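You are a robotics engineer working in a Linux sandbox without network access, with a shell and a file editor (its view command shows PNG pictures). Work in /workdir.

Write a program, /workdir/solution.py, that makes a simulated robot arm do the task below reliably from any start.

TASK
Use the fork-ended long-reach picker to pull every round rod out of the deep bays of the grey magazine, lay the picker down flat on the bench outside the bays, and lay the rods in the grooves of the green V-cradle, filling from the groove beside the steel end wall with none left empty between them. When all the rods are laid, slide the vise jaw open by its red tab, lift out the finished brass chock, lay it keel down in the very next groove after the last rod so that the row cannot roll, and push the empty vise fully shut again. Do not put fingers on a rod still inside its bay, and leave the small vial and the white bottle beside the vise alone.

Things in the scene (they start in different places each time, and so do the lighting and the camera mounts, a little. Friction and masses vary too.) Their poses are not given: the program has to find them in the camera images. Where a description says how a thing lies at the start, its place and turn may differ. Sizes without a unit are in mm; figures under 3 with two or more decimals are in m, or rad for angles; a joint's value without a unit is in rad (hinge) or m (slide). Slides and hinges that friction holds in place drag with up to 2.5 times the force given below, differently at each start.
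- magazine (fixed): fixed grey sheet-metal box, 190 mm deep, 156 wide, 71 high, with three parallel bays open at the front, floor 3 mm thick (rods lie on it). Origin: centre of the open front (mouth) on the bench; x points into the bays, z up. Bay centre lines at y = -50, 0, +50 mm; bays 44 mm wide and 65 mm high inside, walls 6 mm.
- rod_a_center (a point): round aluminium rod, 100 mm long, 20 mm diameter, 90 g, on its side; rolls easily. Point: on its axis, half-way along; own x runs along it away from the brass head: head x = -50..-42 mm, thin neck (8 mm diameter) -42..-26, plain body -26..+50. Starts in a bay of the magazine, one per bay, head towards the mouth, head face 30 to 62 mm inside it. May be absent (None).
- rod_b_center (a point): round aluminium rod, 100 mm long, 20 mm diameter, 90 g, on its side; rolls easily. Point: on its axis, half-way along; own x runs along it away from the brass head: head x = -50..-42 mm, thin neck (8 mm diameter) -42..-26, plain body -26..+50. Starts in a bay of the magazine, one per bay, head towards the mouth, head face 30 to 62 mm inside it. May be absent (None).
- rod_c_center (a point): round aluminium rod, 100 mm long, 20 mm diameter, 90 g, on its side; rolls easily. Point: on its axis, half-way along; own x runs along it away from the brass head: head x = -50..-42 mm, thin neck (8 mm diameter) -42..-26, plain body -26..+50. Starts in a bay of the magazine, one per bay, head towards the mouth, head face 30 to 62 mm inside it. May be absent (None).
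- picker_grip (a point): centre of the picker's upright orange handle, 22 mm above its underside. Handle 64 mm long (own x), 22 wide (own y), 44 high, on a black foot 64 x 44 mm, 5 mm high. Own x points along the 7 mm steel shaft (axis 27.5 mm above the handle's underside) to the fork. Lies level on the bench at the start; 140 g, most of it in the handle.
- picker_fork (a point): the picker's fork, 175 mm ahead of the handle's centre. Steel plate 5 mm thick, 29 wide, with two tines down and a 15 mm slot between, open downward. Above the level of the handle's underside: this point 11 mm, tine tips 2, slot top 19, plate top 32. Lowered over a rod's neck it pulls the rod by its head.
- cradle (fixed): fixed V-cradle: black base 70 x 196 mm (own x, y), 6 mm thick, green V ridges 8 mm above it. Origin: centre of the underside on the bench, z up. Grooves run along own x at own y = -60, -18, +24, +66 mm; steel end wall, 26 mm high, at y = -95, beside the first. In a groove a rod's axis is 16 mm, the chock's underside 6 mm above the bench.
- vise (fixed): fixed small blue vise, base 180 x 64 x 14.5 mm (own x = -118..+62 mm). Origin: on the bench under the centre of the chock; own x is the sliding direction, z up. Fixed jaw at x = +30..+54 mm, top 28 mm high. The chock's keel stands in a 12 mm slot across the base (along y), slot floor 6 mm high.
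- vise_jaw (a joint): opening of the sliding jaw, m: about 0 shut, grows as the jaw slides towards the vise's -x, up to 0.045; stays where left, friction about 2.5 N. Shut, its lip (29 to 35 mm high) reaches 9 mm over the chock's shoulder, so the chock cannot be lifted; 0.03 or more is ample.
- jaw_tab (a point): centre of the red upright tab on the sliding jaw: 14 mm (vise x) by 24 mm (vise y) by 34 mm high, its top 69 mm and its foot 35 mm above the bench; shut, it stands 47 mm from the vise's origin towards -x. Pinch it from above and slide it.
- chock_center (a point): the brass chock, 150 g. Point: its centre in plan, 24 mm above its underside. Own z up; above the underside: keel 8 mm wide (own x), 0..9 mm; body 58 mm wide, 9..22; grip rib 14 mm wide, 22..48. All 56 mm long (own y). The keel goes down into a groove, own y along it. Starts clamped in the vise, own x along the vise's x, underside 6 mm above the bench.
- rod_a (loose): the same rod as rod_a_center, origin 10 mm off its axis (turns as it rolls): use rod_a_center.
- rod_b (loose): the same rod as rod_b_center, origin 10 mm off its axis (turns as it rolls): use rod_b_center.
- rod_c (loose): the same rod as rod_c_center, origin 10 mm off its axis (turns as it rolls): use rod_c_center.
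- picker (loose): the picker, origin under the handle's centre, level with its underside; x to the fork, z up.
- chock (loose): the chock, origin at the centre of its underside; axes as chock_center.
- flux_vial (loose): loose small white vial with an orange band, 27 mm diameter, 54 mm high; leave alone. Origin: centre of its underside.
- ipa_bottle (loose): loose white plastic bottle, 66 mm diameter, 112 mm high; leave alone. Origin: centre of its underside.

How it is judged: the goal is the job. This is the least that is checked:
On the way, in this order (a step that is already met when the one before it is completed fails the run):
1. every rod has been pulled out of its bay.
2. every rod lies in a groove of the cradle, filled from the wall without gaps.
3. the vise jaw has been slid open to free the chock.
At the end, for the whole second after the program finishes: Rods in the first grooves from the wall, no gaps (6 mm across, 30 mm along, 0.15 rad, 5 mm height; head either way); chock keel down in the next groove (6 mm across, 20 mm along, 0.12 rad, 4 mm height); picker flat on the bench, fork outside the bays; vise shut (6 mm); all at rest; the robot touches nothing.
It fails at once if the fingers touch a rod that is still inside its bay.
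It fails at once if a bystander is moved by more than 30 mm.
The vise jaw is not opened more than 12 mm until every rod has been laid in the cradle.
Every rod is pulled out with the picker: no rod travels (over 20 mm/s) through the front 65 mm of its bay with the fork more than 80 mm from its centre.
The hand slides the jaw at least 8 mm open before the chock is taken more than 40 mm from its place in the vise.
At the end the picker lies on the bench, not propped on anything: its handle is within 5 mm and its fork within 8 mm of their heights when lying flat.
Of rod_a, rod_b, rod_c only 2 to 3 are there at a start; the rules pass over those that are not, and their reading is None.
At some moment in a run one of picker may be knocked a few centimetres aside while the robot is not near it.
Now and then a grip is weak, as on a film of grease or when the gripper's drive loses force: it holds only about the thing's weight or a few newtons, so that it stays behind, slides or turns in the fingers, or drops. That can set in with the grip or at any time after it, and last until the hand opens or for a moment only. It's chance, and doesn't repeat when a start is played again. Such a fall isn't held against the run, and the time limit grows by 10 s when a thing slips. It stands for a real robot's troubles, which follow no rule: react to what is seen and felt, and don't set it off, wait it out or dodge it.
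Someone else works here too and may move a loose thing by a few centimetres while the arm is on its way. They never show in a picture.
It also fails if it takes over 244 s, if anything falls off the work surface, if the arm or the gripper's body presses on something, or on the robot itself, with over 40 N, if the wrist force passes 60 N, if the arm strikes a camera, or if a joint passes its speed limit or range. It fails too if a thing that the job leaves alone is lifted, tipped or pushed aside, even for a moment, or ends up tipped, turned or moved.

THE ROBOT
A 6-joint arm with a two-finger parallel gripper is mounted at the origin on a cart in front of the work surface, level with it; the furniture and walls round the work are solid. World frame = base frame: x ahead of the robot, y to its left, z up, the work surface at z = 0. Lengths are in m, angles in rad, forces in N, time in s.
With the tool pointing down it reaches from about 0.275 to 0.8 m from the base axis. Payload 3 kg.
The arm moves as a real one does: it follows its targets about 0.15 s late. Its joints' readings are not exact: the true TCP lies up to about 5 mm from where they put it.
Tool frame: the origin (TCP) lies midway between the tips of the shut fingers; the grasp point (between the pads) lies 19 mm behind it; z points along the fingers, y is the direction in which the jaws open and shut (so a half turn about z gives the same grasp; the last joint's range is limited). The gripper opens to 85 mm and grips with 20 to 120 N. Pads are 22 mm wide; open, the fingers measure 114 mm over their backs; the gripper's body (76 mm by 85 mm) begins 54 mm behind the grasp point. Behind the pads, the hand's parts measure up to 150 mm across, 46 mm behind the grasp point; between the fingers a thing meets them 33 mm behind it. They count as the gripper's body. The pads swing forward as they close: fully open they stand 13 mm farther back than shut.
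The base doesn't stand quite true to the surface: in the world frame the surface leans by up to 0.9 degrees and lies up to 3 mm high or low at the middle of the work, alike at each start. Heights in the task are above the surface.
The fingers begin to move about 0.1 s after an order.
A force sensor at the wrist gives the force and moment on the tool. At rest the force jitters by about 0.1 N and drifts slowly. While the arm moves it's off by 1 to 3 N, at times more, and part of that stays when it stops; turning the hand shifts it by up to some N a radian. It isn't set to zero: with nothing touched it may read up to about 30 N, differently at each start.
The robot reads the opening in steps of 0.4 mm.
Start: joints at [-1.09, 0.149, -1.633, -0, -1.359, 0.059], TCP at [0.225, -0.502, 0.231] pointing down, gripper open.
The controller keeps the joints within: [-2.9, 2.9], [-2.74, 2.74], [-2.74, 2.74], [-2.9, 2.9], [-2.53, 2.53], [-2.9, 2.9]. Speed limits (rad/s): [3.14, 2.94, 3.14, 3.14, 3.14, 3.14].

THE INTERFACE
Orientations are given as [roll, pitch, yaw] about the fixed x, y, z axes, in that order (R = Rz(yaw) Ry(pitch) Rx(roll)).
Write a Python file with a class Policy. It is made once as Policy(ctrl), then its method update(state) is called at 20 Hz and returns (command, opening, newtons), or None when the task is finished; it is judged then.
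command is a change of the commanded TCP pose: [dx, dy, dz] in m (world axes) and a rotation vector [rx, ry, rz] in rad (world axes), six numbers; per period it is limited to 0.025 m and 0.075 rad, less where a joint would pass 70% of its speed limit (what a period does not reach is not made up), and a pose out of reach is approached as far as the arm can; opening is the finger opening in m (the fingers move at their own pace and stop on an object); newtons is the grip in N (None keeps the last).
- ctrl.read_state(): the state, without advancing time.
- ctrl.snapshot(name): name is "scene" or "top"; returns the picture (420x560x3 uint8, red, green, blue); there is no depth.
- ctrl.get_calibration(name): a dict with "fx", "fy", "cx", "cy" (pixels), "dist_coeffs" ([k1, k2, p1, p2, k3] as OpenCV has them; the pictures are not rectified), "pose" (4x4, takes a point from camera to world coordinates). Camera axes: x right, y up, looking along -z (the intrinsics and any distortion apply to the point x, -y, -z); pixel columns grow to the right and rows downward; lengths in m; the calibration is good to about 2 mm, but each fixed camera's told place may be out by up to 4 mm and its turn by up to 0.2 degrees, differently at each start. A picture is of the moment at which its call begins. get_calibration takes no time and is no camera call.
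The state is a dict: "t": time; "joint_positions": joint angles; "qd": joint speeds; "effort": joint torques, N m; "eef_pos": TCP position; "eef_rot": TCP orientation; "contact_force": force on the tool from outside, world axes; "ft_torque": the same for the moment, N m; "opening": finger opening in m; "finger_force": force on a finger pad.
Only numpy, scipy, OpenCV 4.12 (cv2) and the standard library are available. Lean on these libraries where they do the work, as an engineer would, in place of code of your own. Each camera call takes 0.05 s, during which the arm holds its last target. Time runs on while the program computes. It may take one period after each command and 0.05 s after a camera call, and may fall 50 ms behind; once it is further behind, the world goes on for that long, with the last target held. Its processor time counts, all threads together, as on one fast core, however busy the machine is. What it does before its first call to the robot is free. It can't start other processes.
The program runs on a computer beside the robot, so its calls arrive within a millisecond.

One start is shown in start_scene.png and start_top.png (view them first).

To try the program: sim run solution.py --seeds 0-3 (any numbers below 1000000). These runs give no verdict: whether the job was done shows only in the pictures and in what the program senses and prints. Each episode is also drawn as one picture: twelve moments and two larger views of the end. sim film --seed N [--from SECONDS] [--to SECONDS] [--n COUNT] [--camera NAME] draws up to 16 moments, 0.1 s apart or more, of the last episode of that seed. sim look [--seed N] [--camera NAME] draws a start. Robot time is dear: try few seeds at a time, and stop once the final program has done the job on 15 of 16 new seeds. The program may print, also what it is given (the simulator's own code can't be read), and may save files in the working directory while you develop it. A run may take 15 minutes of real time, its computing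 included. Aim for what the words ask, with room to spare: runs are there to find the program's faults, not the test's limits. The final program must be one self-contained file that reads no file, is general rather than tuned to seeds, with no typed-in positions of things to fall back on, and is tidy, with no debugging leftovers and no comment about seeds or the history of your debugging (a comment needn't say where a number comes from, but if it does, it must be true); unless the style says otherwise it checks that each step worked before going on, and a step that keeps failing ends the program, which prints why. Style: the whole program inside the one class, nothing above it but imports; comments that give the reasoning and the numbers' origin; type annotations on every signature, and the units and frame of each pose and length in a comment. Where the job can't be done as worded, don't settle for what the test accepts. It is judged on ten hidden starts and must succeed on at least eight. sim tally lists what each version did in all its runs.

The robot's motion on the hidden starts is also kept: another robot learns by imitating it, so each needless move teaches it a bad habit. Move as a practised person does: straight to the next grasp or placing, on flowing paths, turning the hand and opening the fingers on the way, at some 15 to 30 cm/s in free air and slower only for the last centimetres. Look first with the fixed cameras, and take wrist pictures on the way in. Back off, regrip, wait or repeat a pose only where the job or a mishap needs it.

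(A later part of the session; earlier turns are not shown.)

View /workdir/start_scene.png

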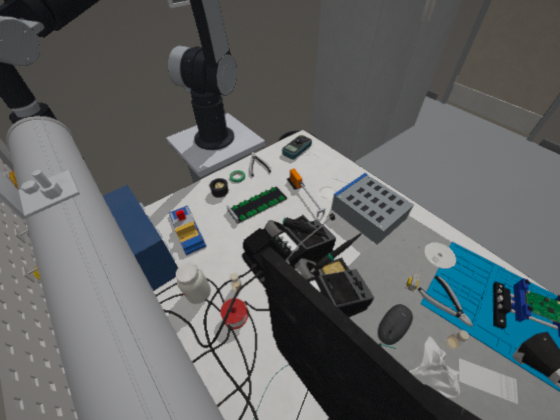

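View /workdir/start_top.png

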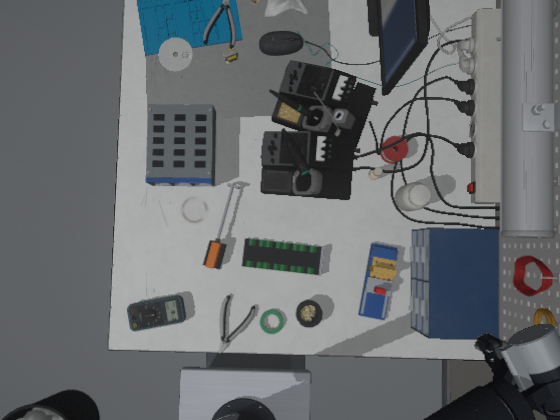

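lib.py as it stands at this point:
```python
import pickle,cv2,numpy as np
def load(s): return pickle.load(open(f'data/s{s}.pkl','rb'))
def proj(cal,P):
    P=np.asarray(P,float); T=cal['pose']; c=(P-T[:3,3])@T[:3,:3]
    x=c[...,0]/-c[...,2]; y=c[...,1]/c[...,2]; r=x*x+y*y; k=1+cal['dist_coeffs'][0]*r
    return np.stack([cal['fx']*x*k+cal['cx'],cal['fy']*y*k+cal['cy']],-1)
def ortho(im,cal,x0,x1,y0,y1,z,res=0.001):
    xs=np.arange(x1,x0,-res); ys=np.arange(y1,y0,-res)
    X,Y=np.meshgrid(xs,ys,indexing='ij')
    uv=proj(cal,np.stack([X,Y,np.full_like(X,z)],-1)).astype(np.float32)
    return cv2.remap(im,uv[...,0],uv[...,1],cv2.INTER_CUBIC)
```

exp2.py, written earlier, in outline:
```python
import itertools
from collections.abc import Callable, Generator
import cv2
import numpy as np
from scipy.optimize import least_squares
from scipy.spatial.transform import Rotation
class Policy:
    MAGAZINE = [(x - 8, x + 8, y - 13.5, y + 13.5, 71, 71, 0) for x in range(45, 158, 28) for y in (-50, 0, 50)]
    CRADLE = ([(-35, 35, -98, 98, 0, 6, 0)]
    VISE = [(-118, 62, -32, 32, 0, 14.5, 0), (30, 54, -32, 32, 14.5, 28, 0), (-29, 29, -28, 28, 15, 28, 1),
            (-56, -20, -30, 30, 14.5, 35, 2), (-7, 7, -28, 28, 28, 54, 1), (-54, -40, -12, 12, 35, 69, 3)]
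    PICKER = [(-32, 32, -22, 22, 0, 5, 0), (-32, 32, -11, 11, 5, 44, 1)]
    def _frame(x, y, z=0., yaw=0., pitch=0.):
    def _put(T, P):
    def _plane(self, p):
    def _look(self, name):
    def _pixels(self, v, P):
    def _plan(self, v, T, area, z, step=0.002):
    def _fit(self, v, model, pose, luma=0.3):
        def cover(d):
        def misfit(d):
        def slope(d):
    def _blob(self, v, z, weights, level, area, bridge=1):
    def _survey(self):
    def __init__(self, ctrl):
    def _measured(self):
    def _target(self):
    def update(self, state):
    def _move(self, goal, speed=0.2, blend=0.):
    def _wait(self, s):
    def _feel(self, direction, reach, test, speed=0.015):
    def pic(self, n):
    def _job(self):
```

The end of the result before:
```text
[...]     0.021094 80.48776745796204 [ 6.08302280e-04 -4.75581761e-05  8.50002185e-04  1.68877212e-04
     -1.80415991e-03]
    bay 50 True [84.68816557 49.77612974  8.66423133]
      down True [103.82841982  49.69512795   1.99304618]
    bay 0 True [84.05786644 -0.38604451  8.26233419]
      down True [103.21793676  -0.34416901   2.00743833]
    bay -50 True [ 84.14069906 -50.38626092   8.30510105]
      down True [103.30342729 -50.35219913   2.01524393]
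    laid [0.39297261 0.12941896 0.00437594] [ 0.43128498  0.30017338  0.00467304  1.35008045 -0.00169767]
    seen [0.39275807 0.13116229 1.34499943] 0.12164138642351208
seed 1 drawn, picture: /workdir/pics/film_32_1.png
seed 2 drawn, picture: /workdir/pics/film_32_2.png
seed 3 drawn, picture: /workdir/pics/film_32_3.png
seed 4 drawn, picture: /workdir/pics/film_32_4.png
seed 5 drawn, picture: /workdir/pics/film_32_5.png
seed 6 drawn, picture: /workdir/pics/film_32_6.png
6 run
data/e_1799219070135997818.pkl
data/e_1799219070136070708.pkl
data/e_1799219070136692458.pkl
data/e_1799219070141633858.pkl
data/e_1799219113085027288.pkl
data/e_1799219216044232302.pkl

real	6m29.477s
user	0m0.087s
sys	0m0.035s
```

```bash
cd /workdir; mkdir -p data/x; mv data/e_* data/x/; cat > v.py <<'E'
from lib import *
import glob
rows=[];rows2=[]
for f in sorted(glob.glob('data/x/e_*')):
    log,pics=pickle.load(open(f,'rb')); print(f,pics[1][0],[p[0] for p in pics[2:]])
    pics=[p for p in pics if isinstance(p,tuple)]
    if len(pics)<8: continue
    sel=[[p for p in pics if p[0]==n][k] for n,k in(('hover',0),('pre',-1),('out',0),('lay',0),('end',0))]
    rows.append(np.hstack([ortho(p[3]['top'][0],p[3]['top'][1],0.3,0.7,-0.05,0.35,0.01,0.001)[:400,:400] for p in sel]))
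    rows2.append(np.hstack([cv2.resize(p[3]['scene'][0][130:230,255:355],None,fx=4,fy=4,interpolation=cv2.INTER_CUBIC) for p in sel]))
cv2.imwrite('a.png',np.vstack(rows)[...,::-1]);cv2.imwrite('b.png',np.vstack(rows2)[...,::-1])
E
python3 v.py; sim film --seed 2 --from 5 --to 7.45 --n 8 --camera top
```

View /workdir/a.png

View /workdir/b.png

View /workdir/pics/film_32_2.png

```text
data/x/e_1799219070135997818.pkl [ 0.65132255  0.10794584 -0.04562988] ['hover', 'grip', 'pre', 'out', 'pre', 'out', 'pre', 'out', 'lay', 'up', 'end', 'vise']
data/x/e_1799219070136070708.pkl [ 0.66004478  0.1429151  -0.14032923] ['hover', 'grip', 'pre', 'out', 'pre', 'out', 'pre', 'out', 'lay', 'up', 'end', 'vise']
data/x/e_1799219070136692458.pkl [ 0.62211046  0.11776447 -0.13506444] ['hover', 'grip', 'pre']
data/x/e_1799219070141633858.pkl [0.6281005  0.12901322 0.01814267] ['hover', 'grip', 'pre', 'pre', 'out', 'pre', 'out', 'lay', 'up', 'end', 'vise']
data/x/e_1799219113085027288.pkl [ 0.64359216  0.20040721 -0.10257455] ['hover', 'grip', 'pre', 'out', 'pre', 'out', 'pre', 'out', 'lay', 'up', 'end', 'vise']
data/x/e_1799219216044232302.pkl [ 0.6257726   0.12666859 -0.08094458] ['hover', 'grip', 'pre', 'out', 'pre', 'out', 'pre', 'out', 'lay', 'up', 'end', 'vise']
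picture: /workdir/pics/part_1_2.png
```

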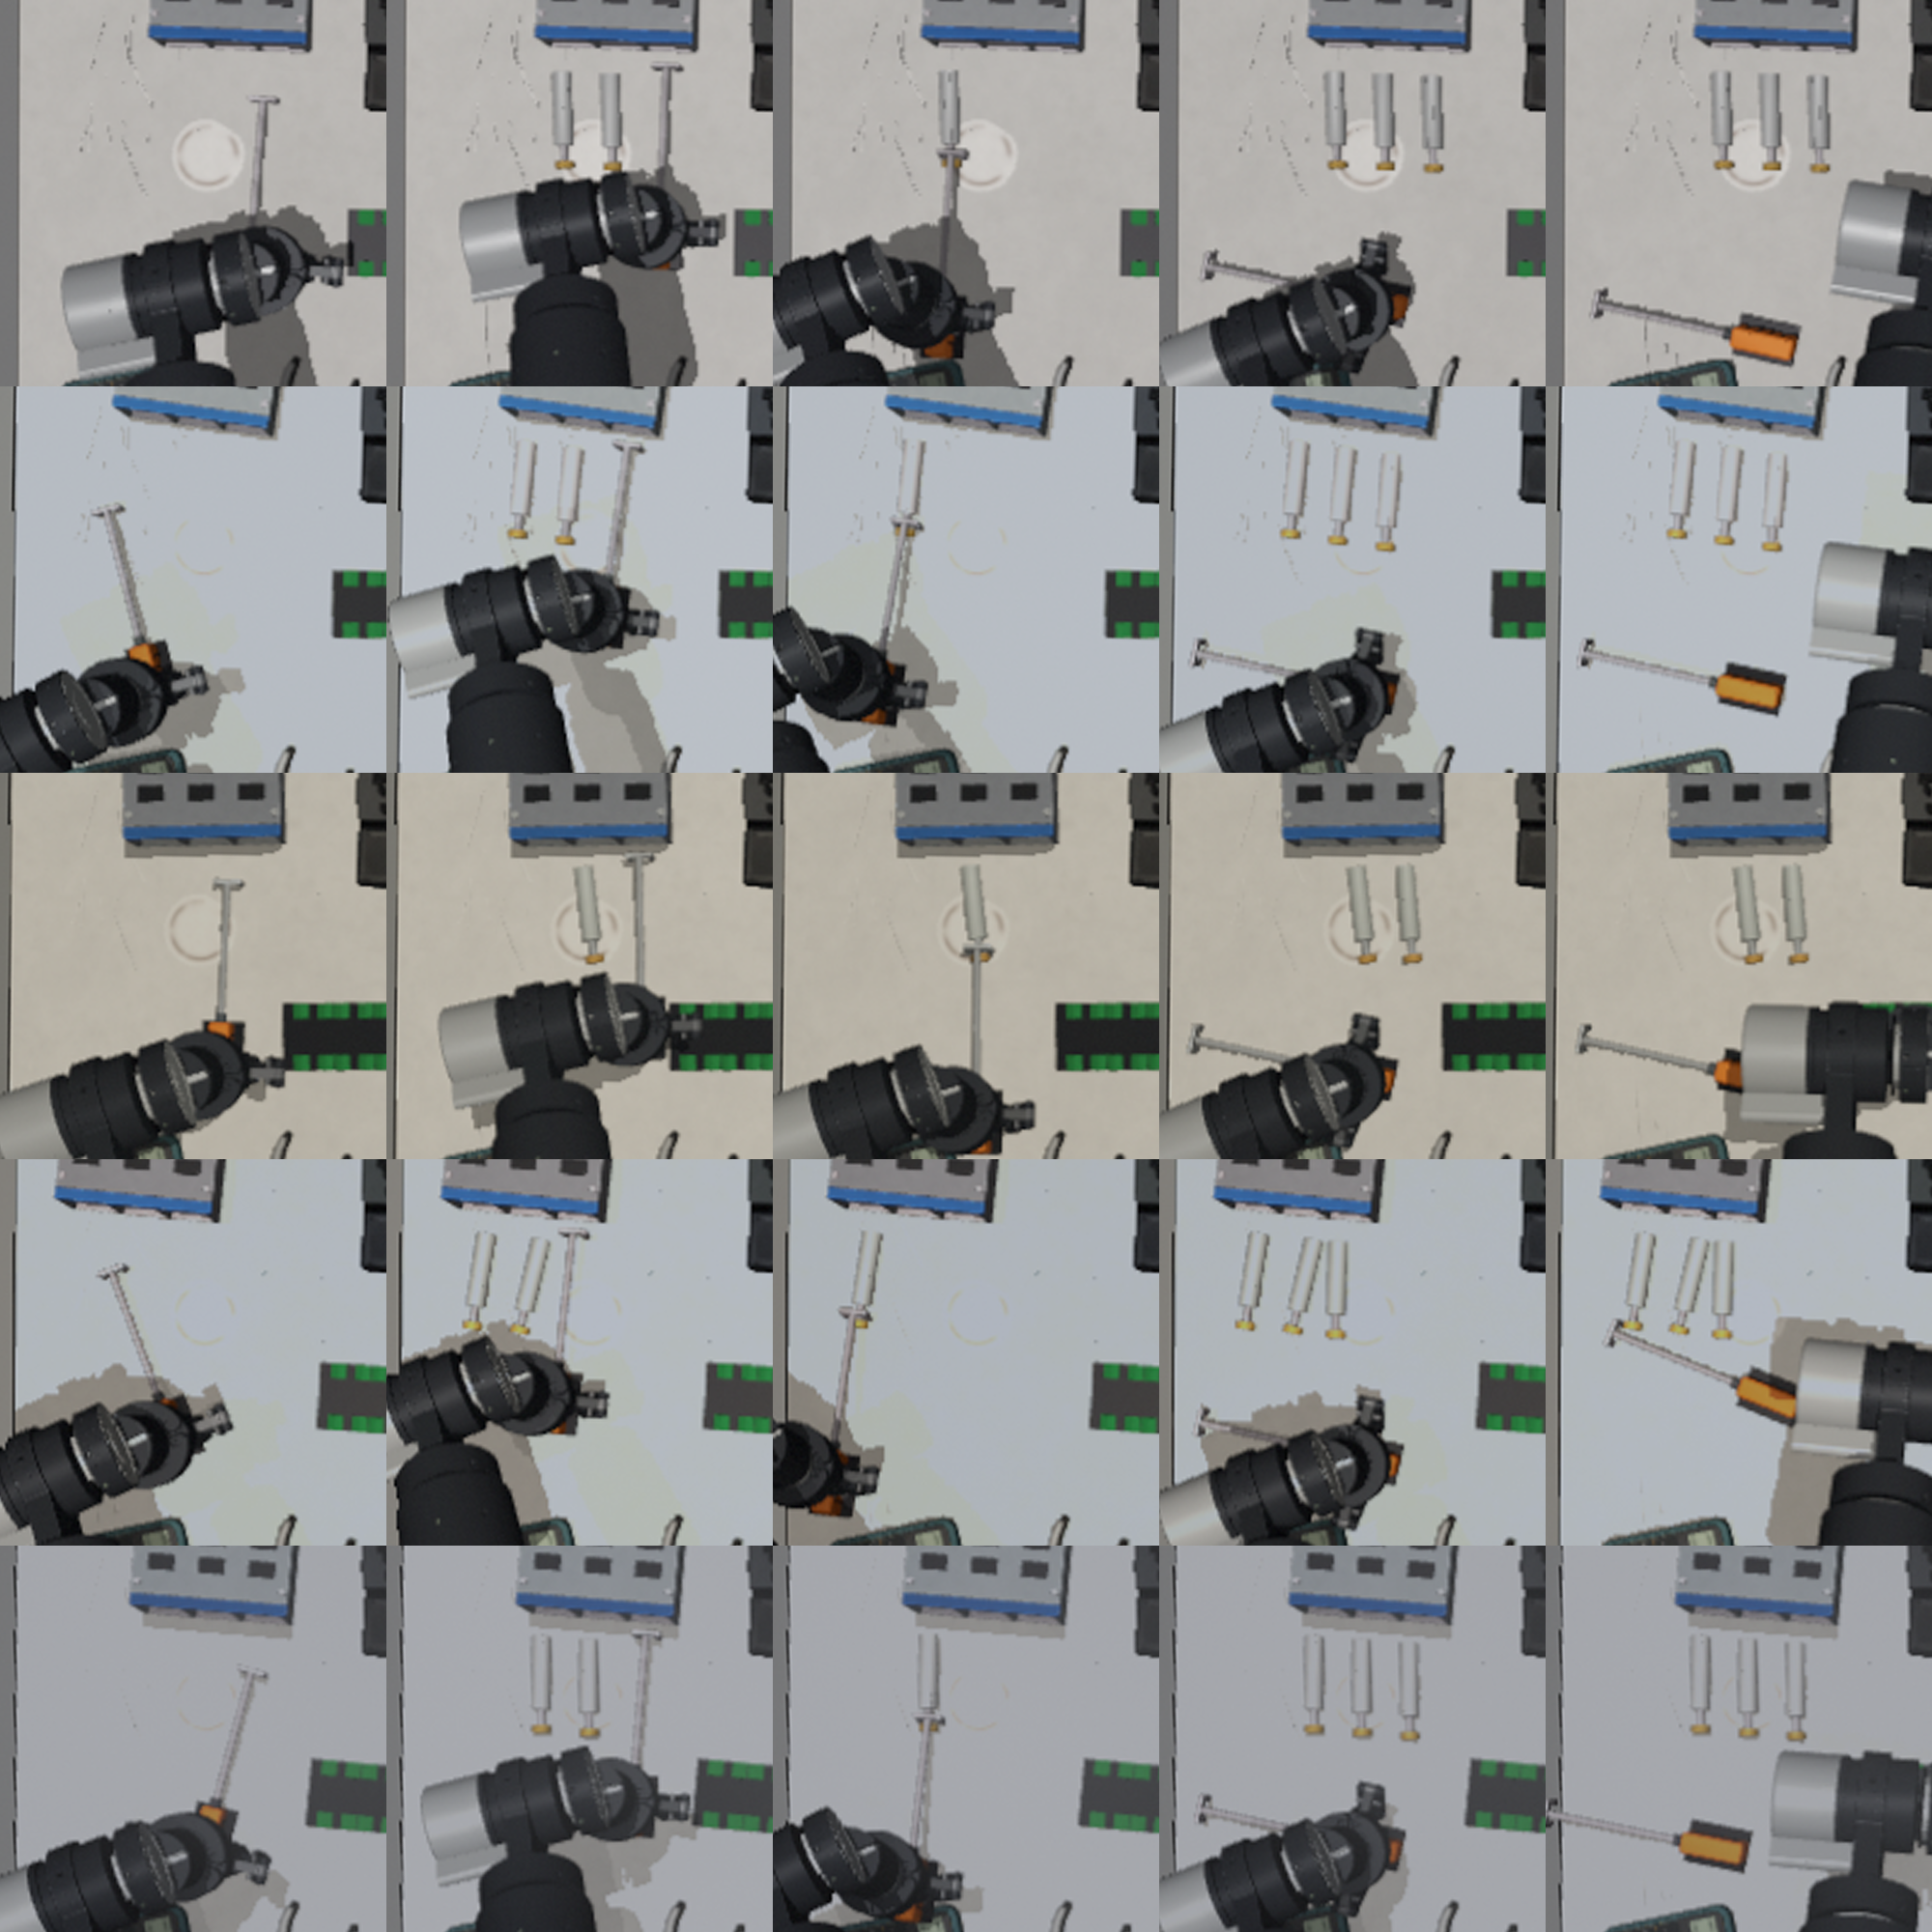

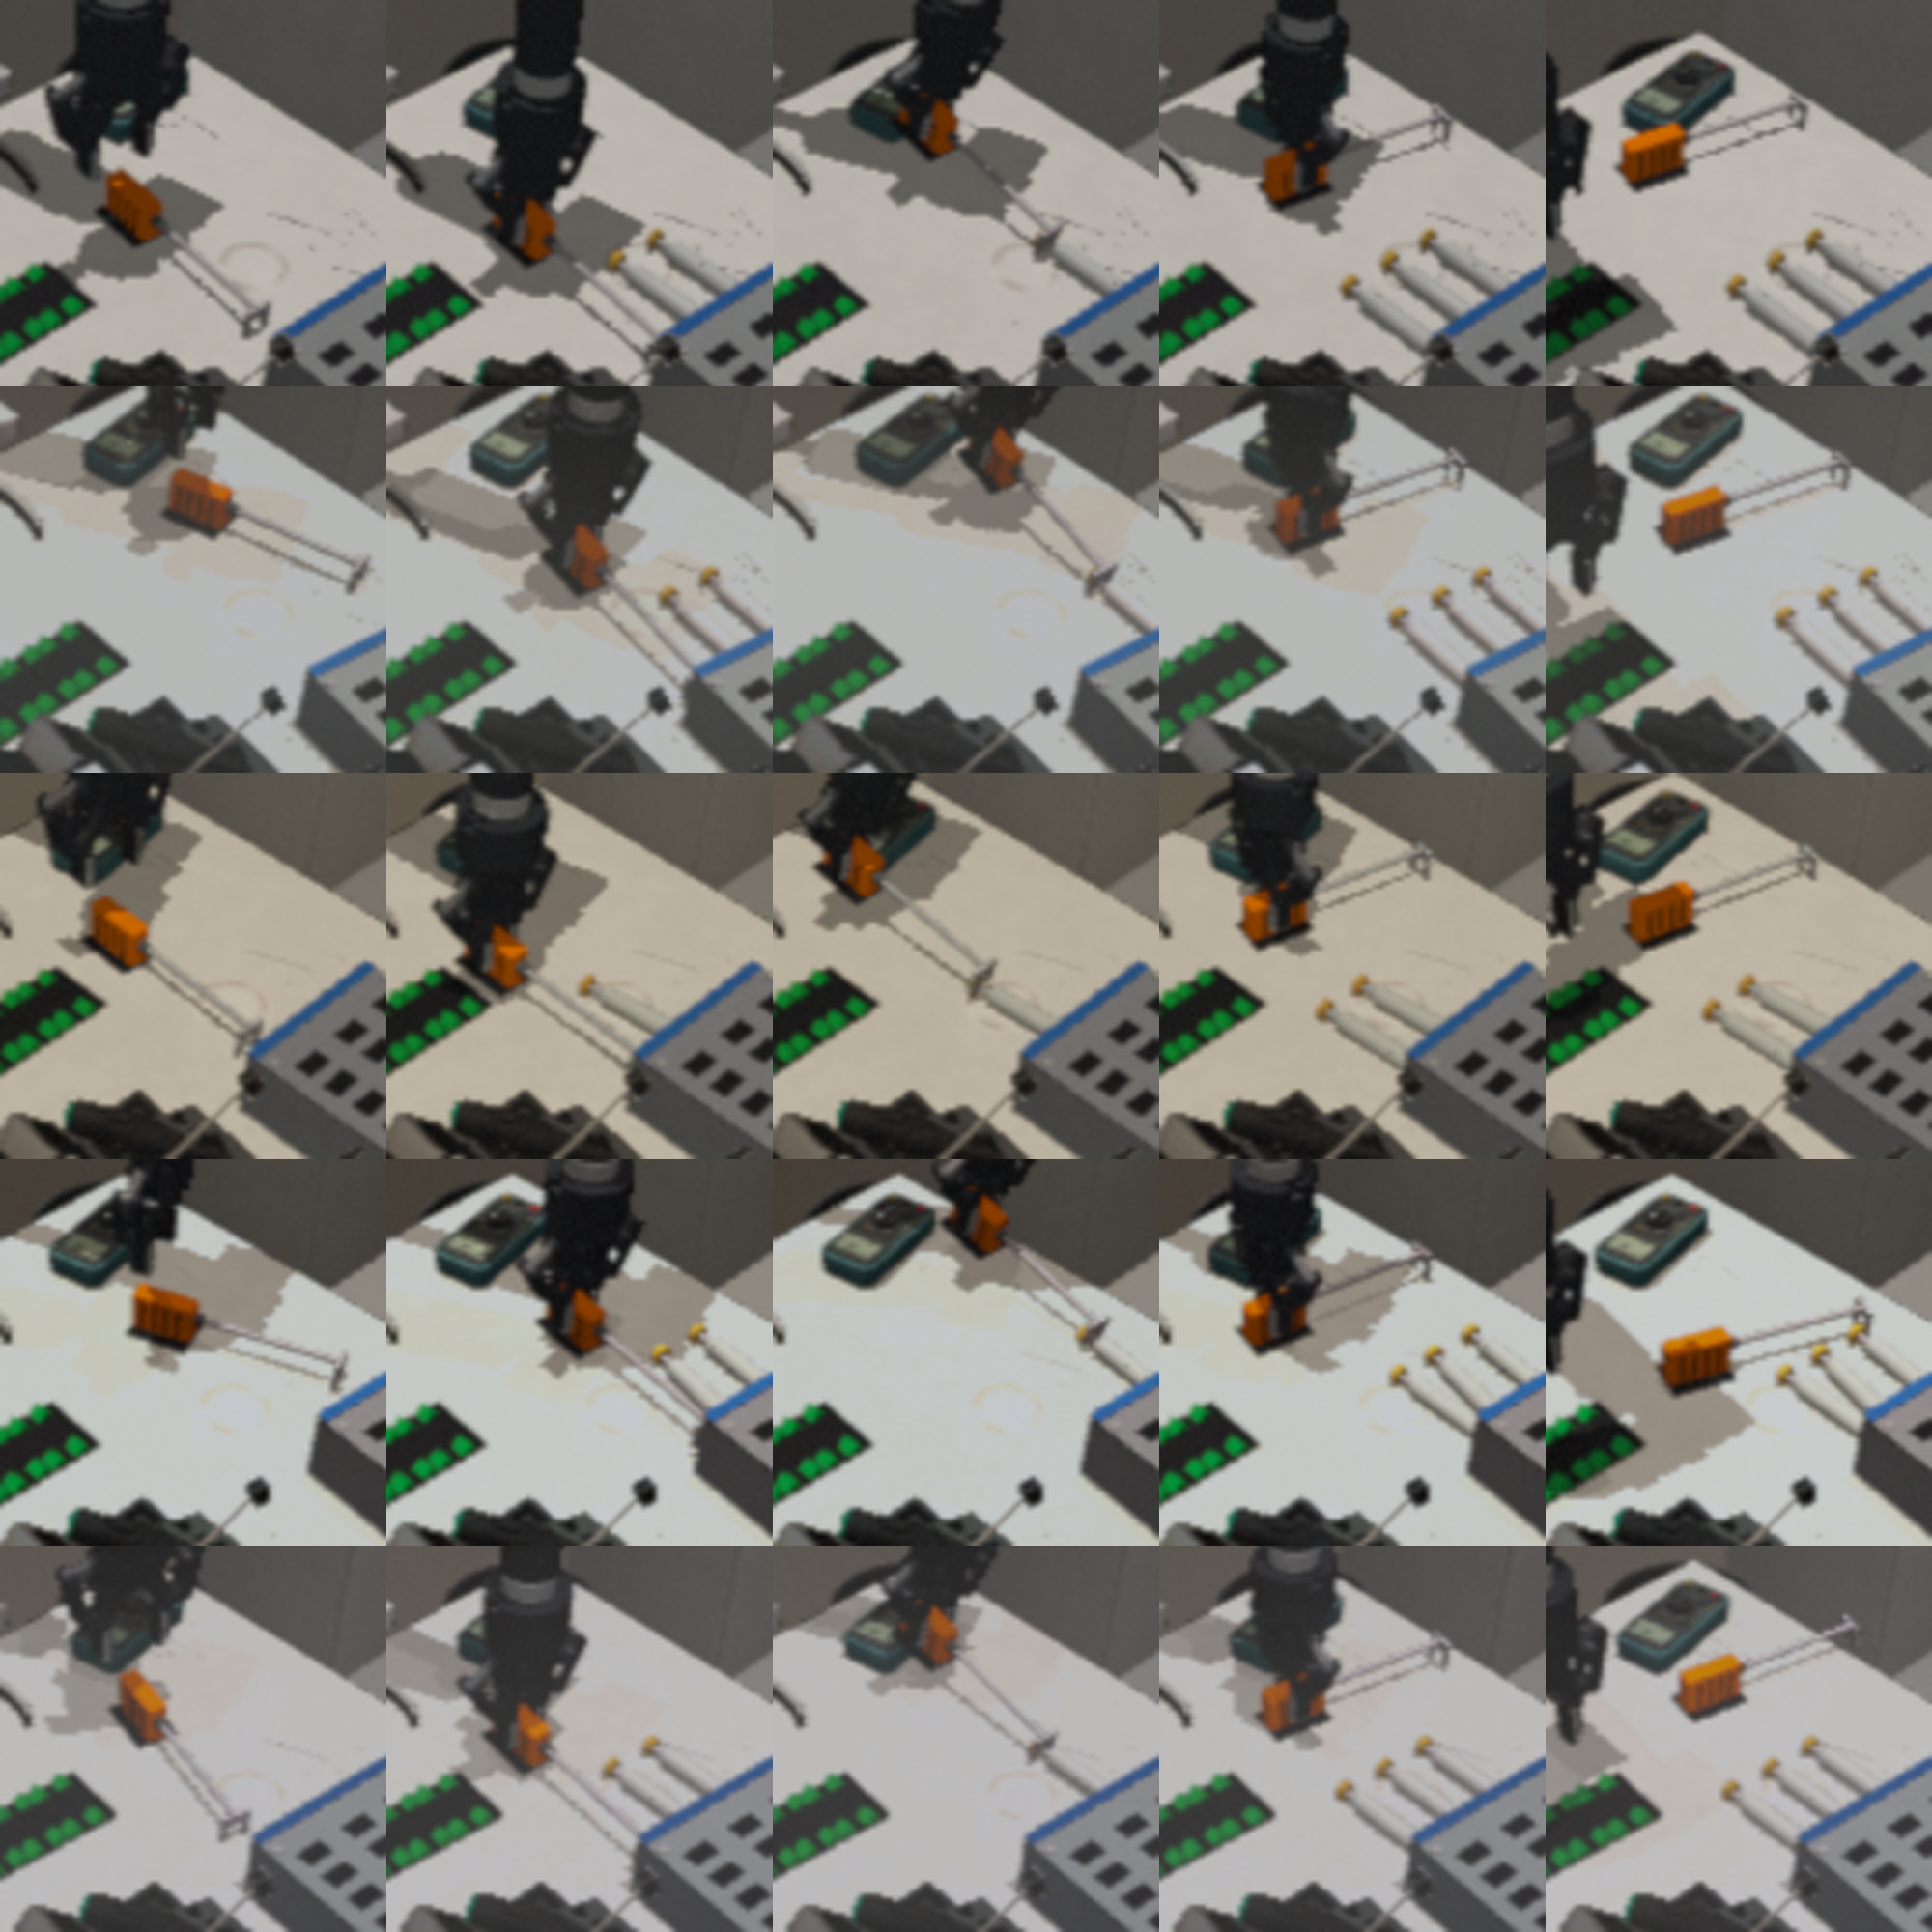

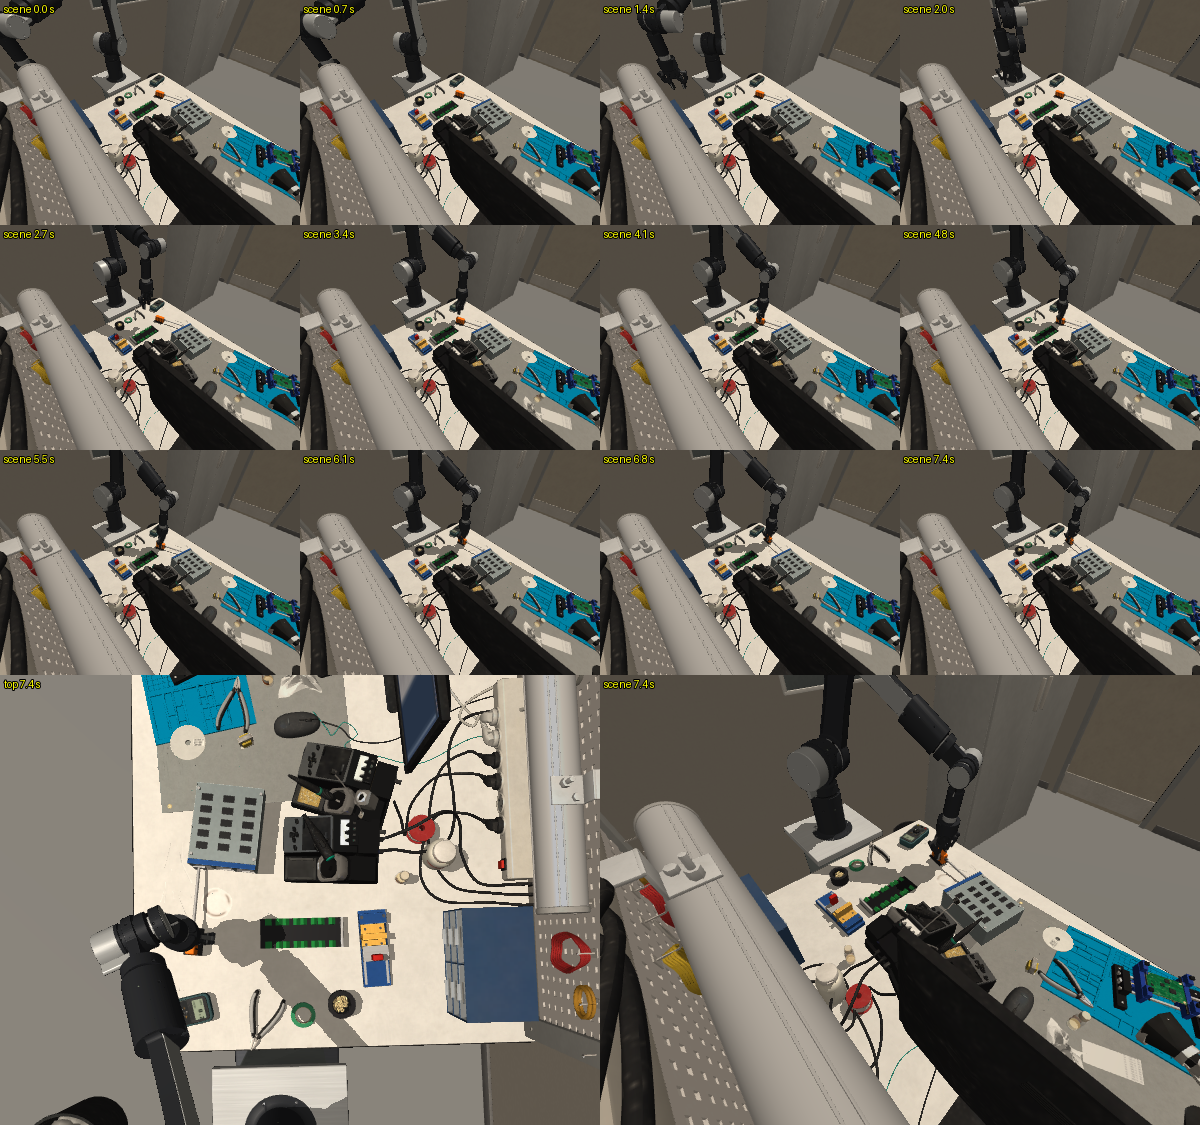

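```bash
cd /workdir; cat > v.py <<'E'
from exp2 import *
import glob,pickle
np.set_printoptions(precision=1,suppress=True,linewidth=200)
class C:
    def snapshot(s,n): return s.d[n][0]
    def get_calibration(s,n): return s.d[n][1]
    def read_state(s): return s.st
rows=[]
for f in sorted(glob.glob('data/x/e_*')):
    log,pics=pickle.load(open(f,'rb')); c=C(); c.st=log[0][0]; p=Policy(c); c.d=pics[0][3]
    A,B,Q=p._survey(); d=(B-A)[:3,:2].mean(0); p.shift['top']=-d*[.3,.5]; print(f,d*1e3)
    row=[]
    for n,st,m,ims in pics[2:]:
        c.d=ims
        if n in('pre','grip','lay'):
            v=p._look('top'); T=p._frame(*m)
            if n=='grip': T=T@p._frame(.175,0,.002-m[2])
            o=p._plan(v,T,(-.12,.03,-.03,.03),.0255,.0004)[:375,:150].copy(); o[::8,75]=(1,0,0); o[300,::8]=(1,0,0); row.append(o[::-1,::-1])
    while len(row)<5: row.append(row[0]*0)
    rows.append(np.hstack(row))
o=np.vstack([np.hstack(rows[i:i+2]) for i in(0,2,4)])
cv2.imwrite('a.png',np.clip(cv2.resize(o,None,fx=1.3,fy=1.3)[...,::-1]*220,0,255).astype(np.uint8))
E
python3 v.py
```

View /workdir/a.png

```text
data/x/e_1799219070135997818.pkl [2.  0.6]
data/x/e_1799219070136070708.pkl [ 0.6 -3.1]
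data/x/e_1799219070136692458.pkl [-3.2 -0.3]
data/x/e_1799219070141633858.pkl [ 5.5 -6.8]
data/x/e_1799219113085027288.pkl [ 2.1 -2.5]
data/x/e_1799219216044232302.pkl [-0.2  1.6]
```

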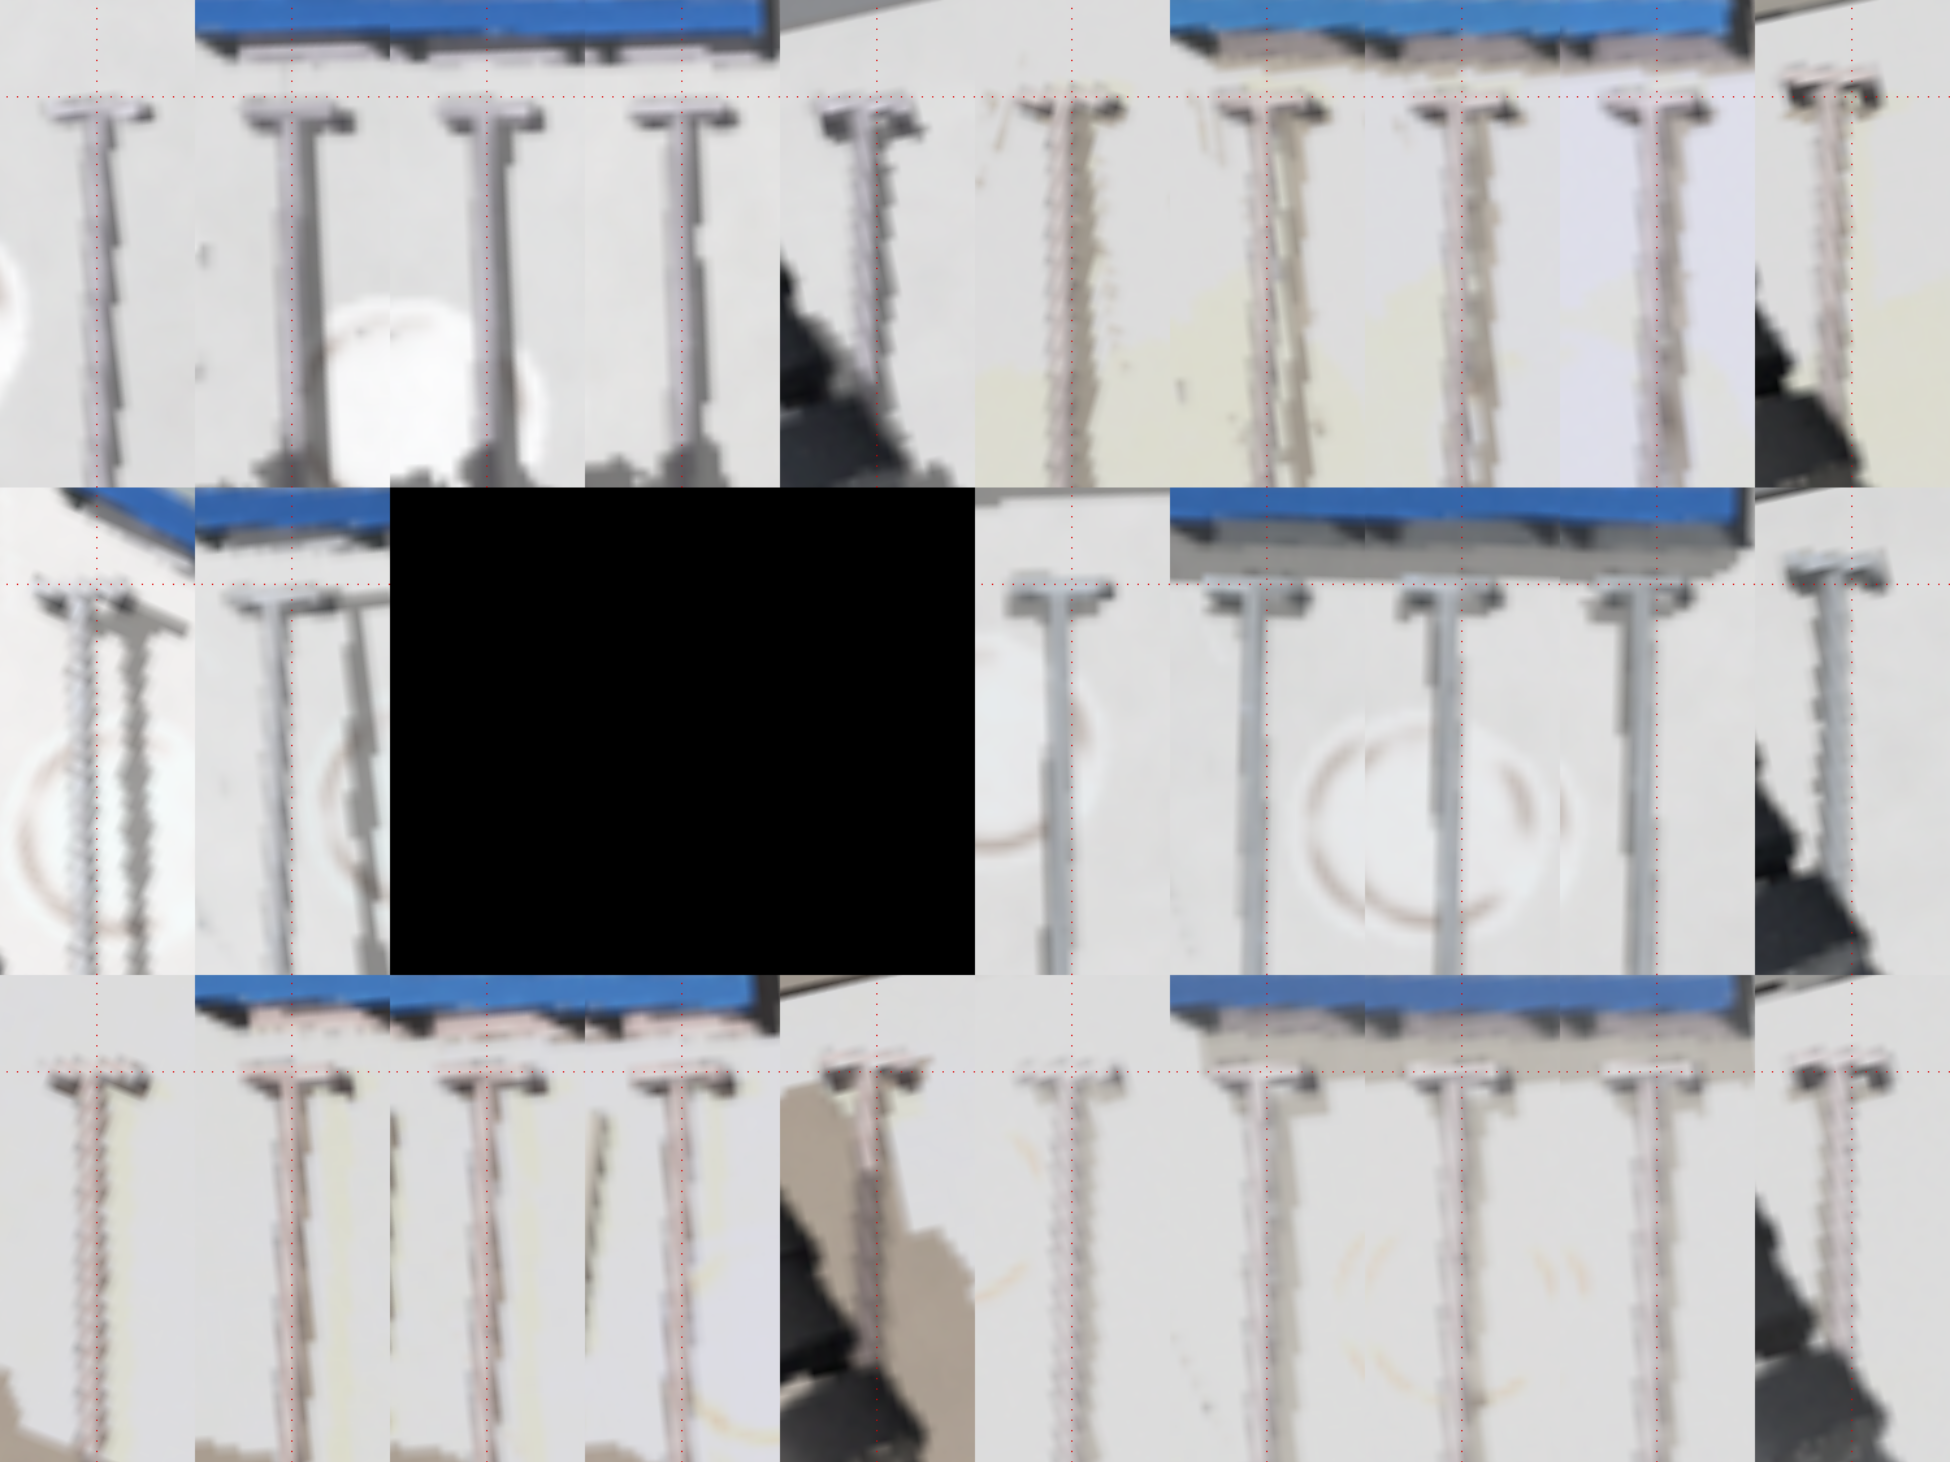

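```bash
cd /workdir; cat > v.py <<'E'
from exp2 import *
import glob,pickle
np.set_printoptions(precision=1,suppress=True,linewidth=200)
class C:
    def snapshot(s,n): return s.d[n][0]
    def get_calibration(s,n): return s.d[n][1]
    def read_state(s): return s.st
rows=[]
for f in sorted(glob.glob('data/x/e_*')):
    log,pics=pickle.load(open(f,'rb')); c=C(); c.st=log[0][0]; p=Policy(c); c.d=pics[0][3]
    A,B,Q=p._survey(); d=(B-A)[:3,:2].mean(0); p.shift['top']=-d*[.3,.5]
    row=[]
    for n,st,m,ims in pics[2:]:
        c.d=ims
        if n in('pre','grip','out'):
            v=p._look('top'); p.state=st; T=p._frame(*p._measured())
            o=p._plan(v,T,(-.04,.04,-.1,-.02),.075,.0003)[:266,:266].copy(); o[133,::8]=(1,0,0); o[::8,100]=(1,0,0); row.append(o[::-1,::-1])
    while len(row)<7: row.append(row[0]*0)
    rows.append(np.hstack(row))
o=np.vstack(rows)
cv2.imwrite('a.png',np.clip(o[...,::-1]*240,0,255).astype(np.uint8))
E
python3 v.py
```

View /workdir/a.png

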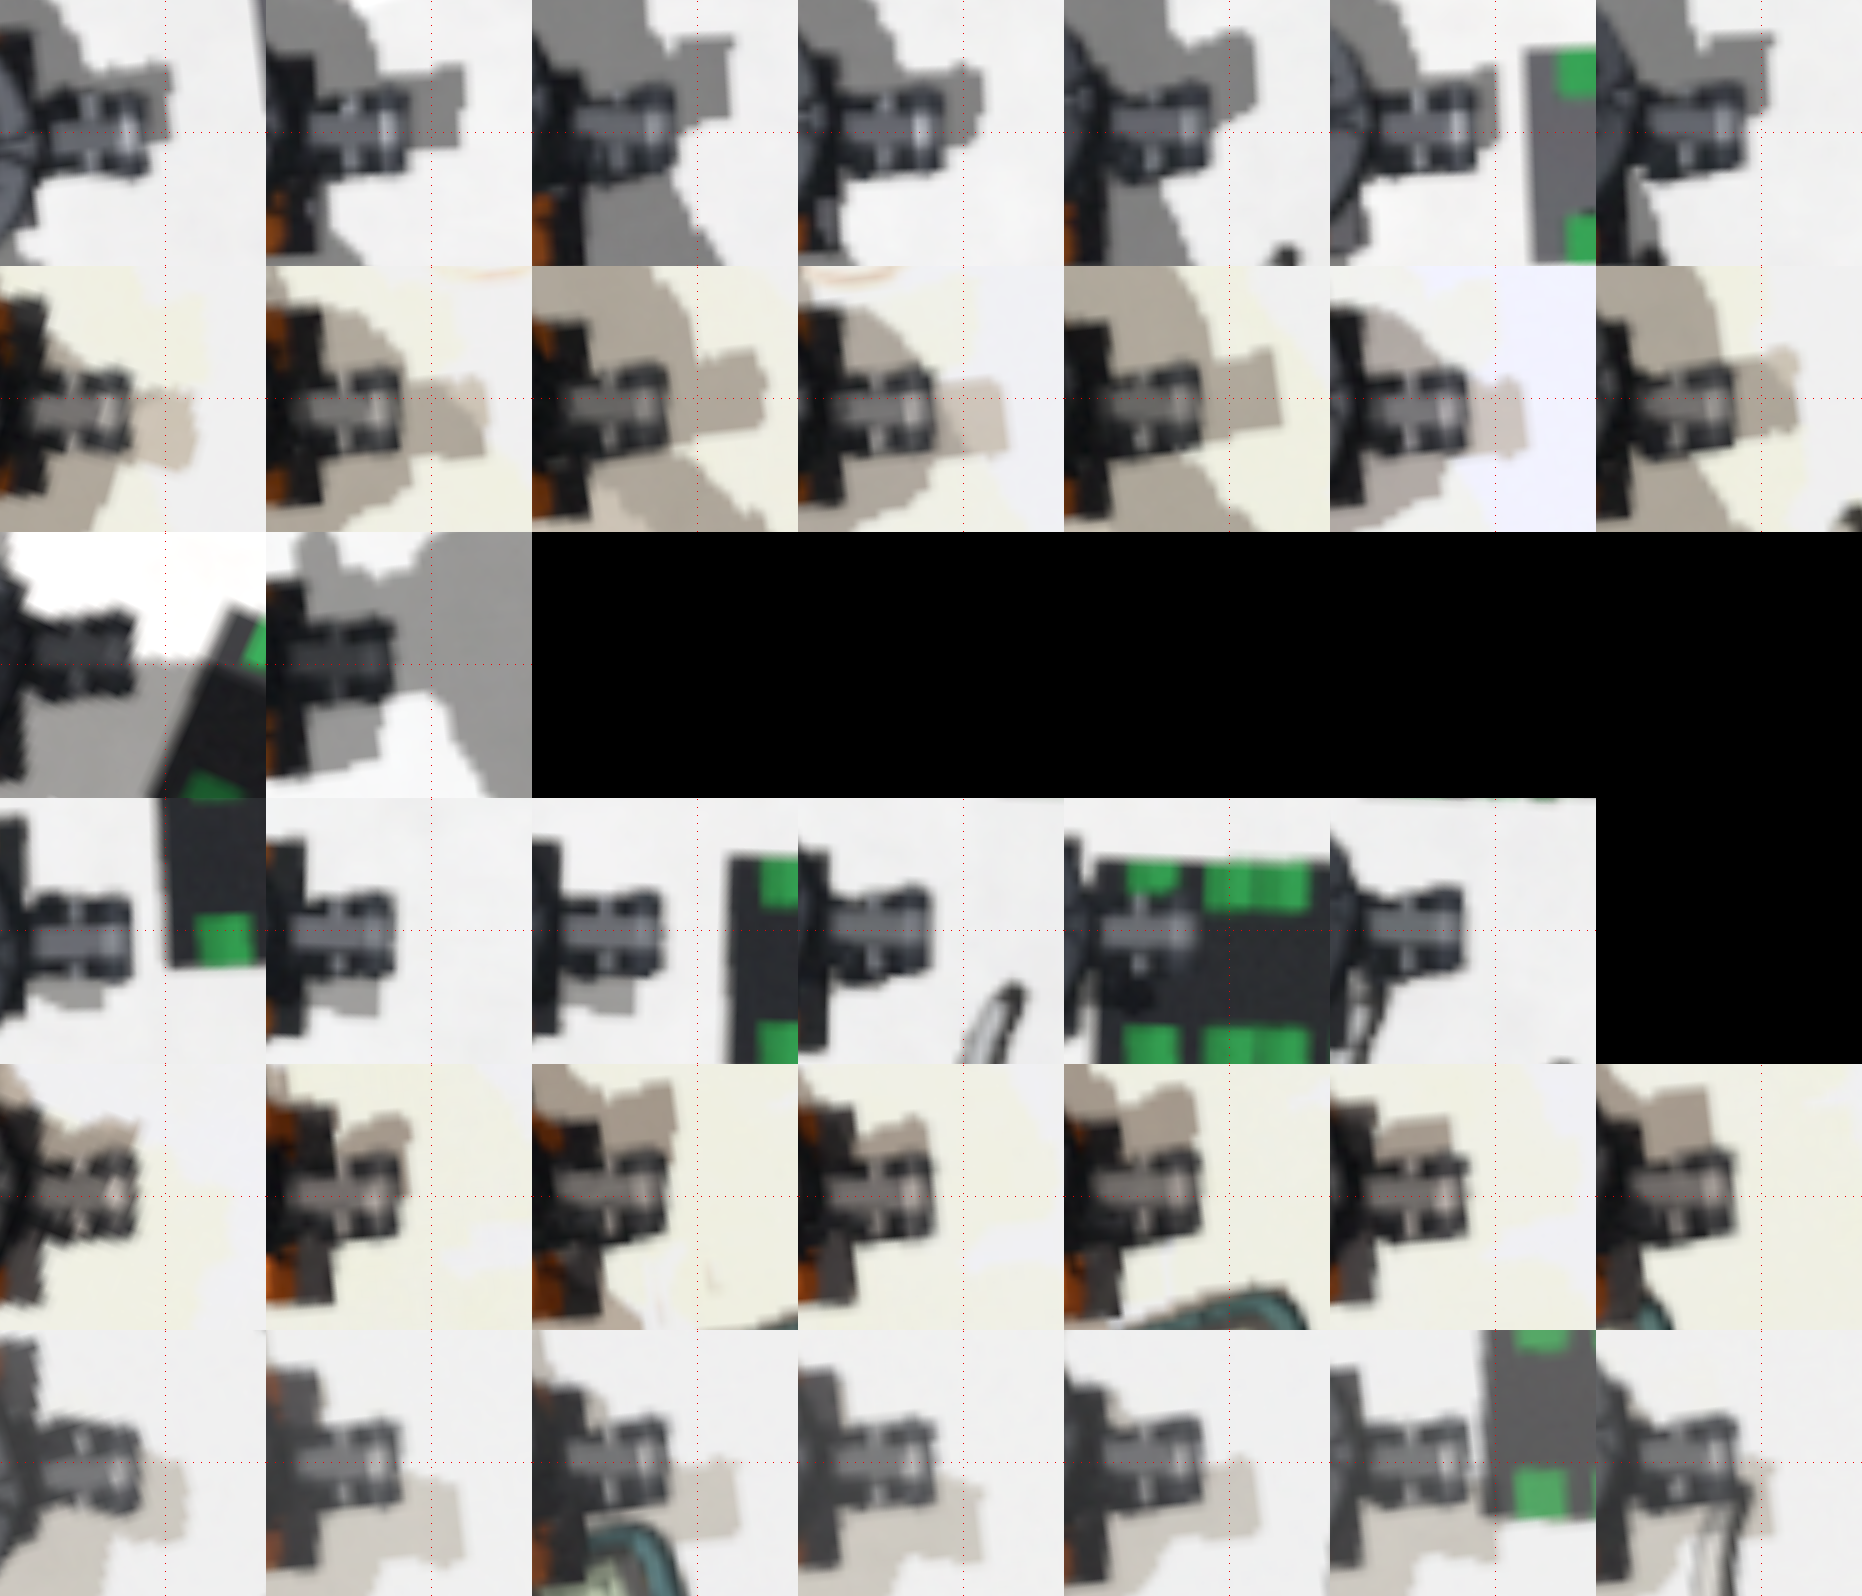

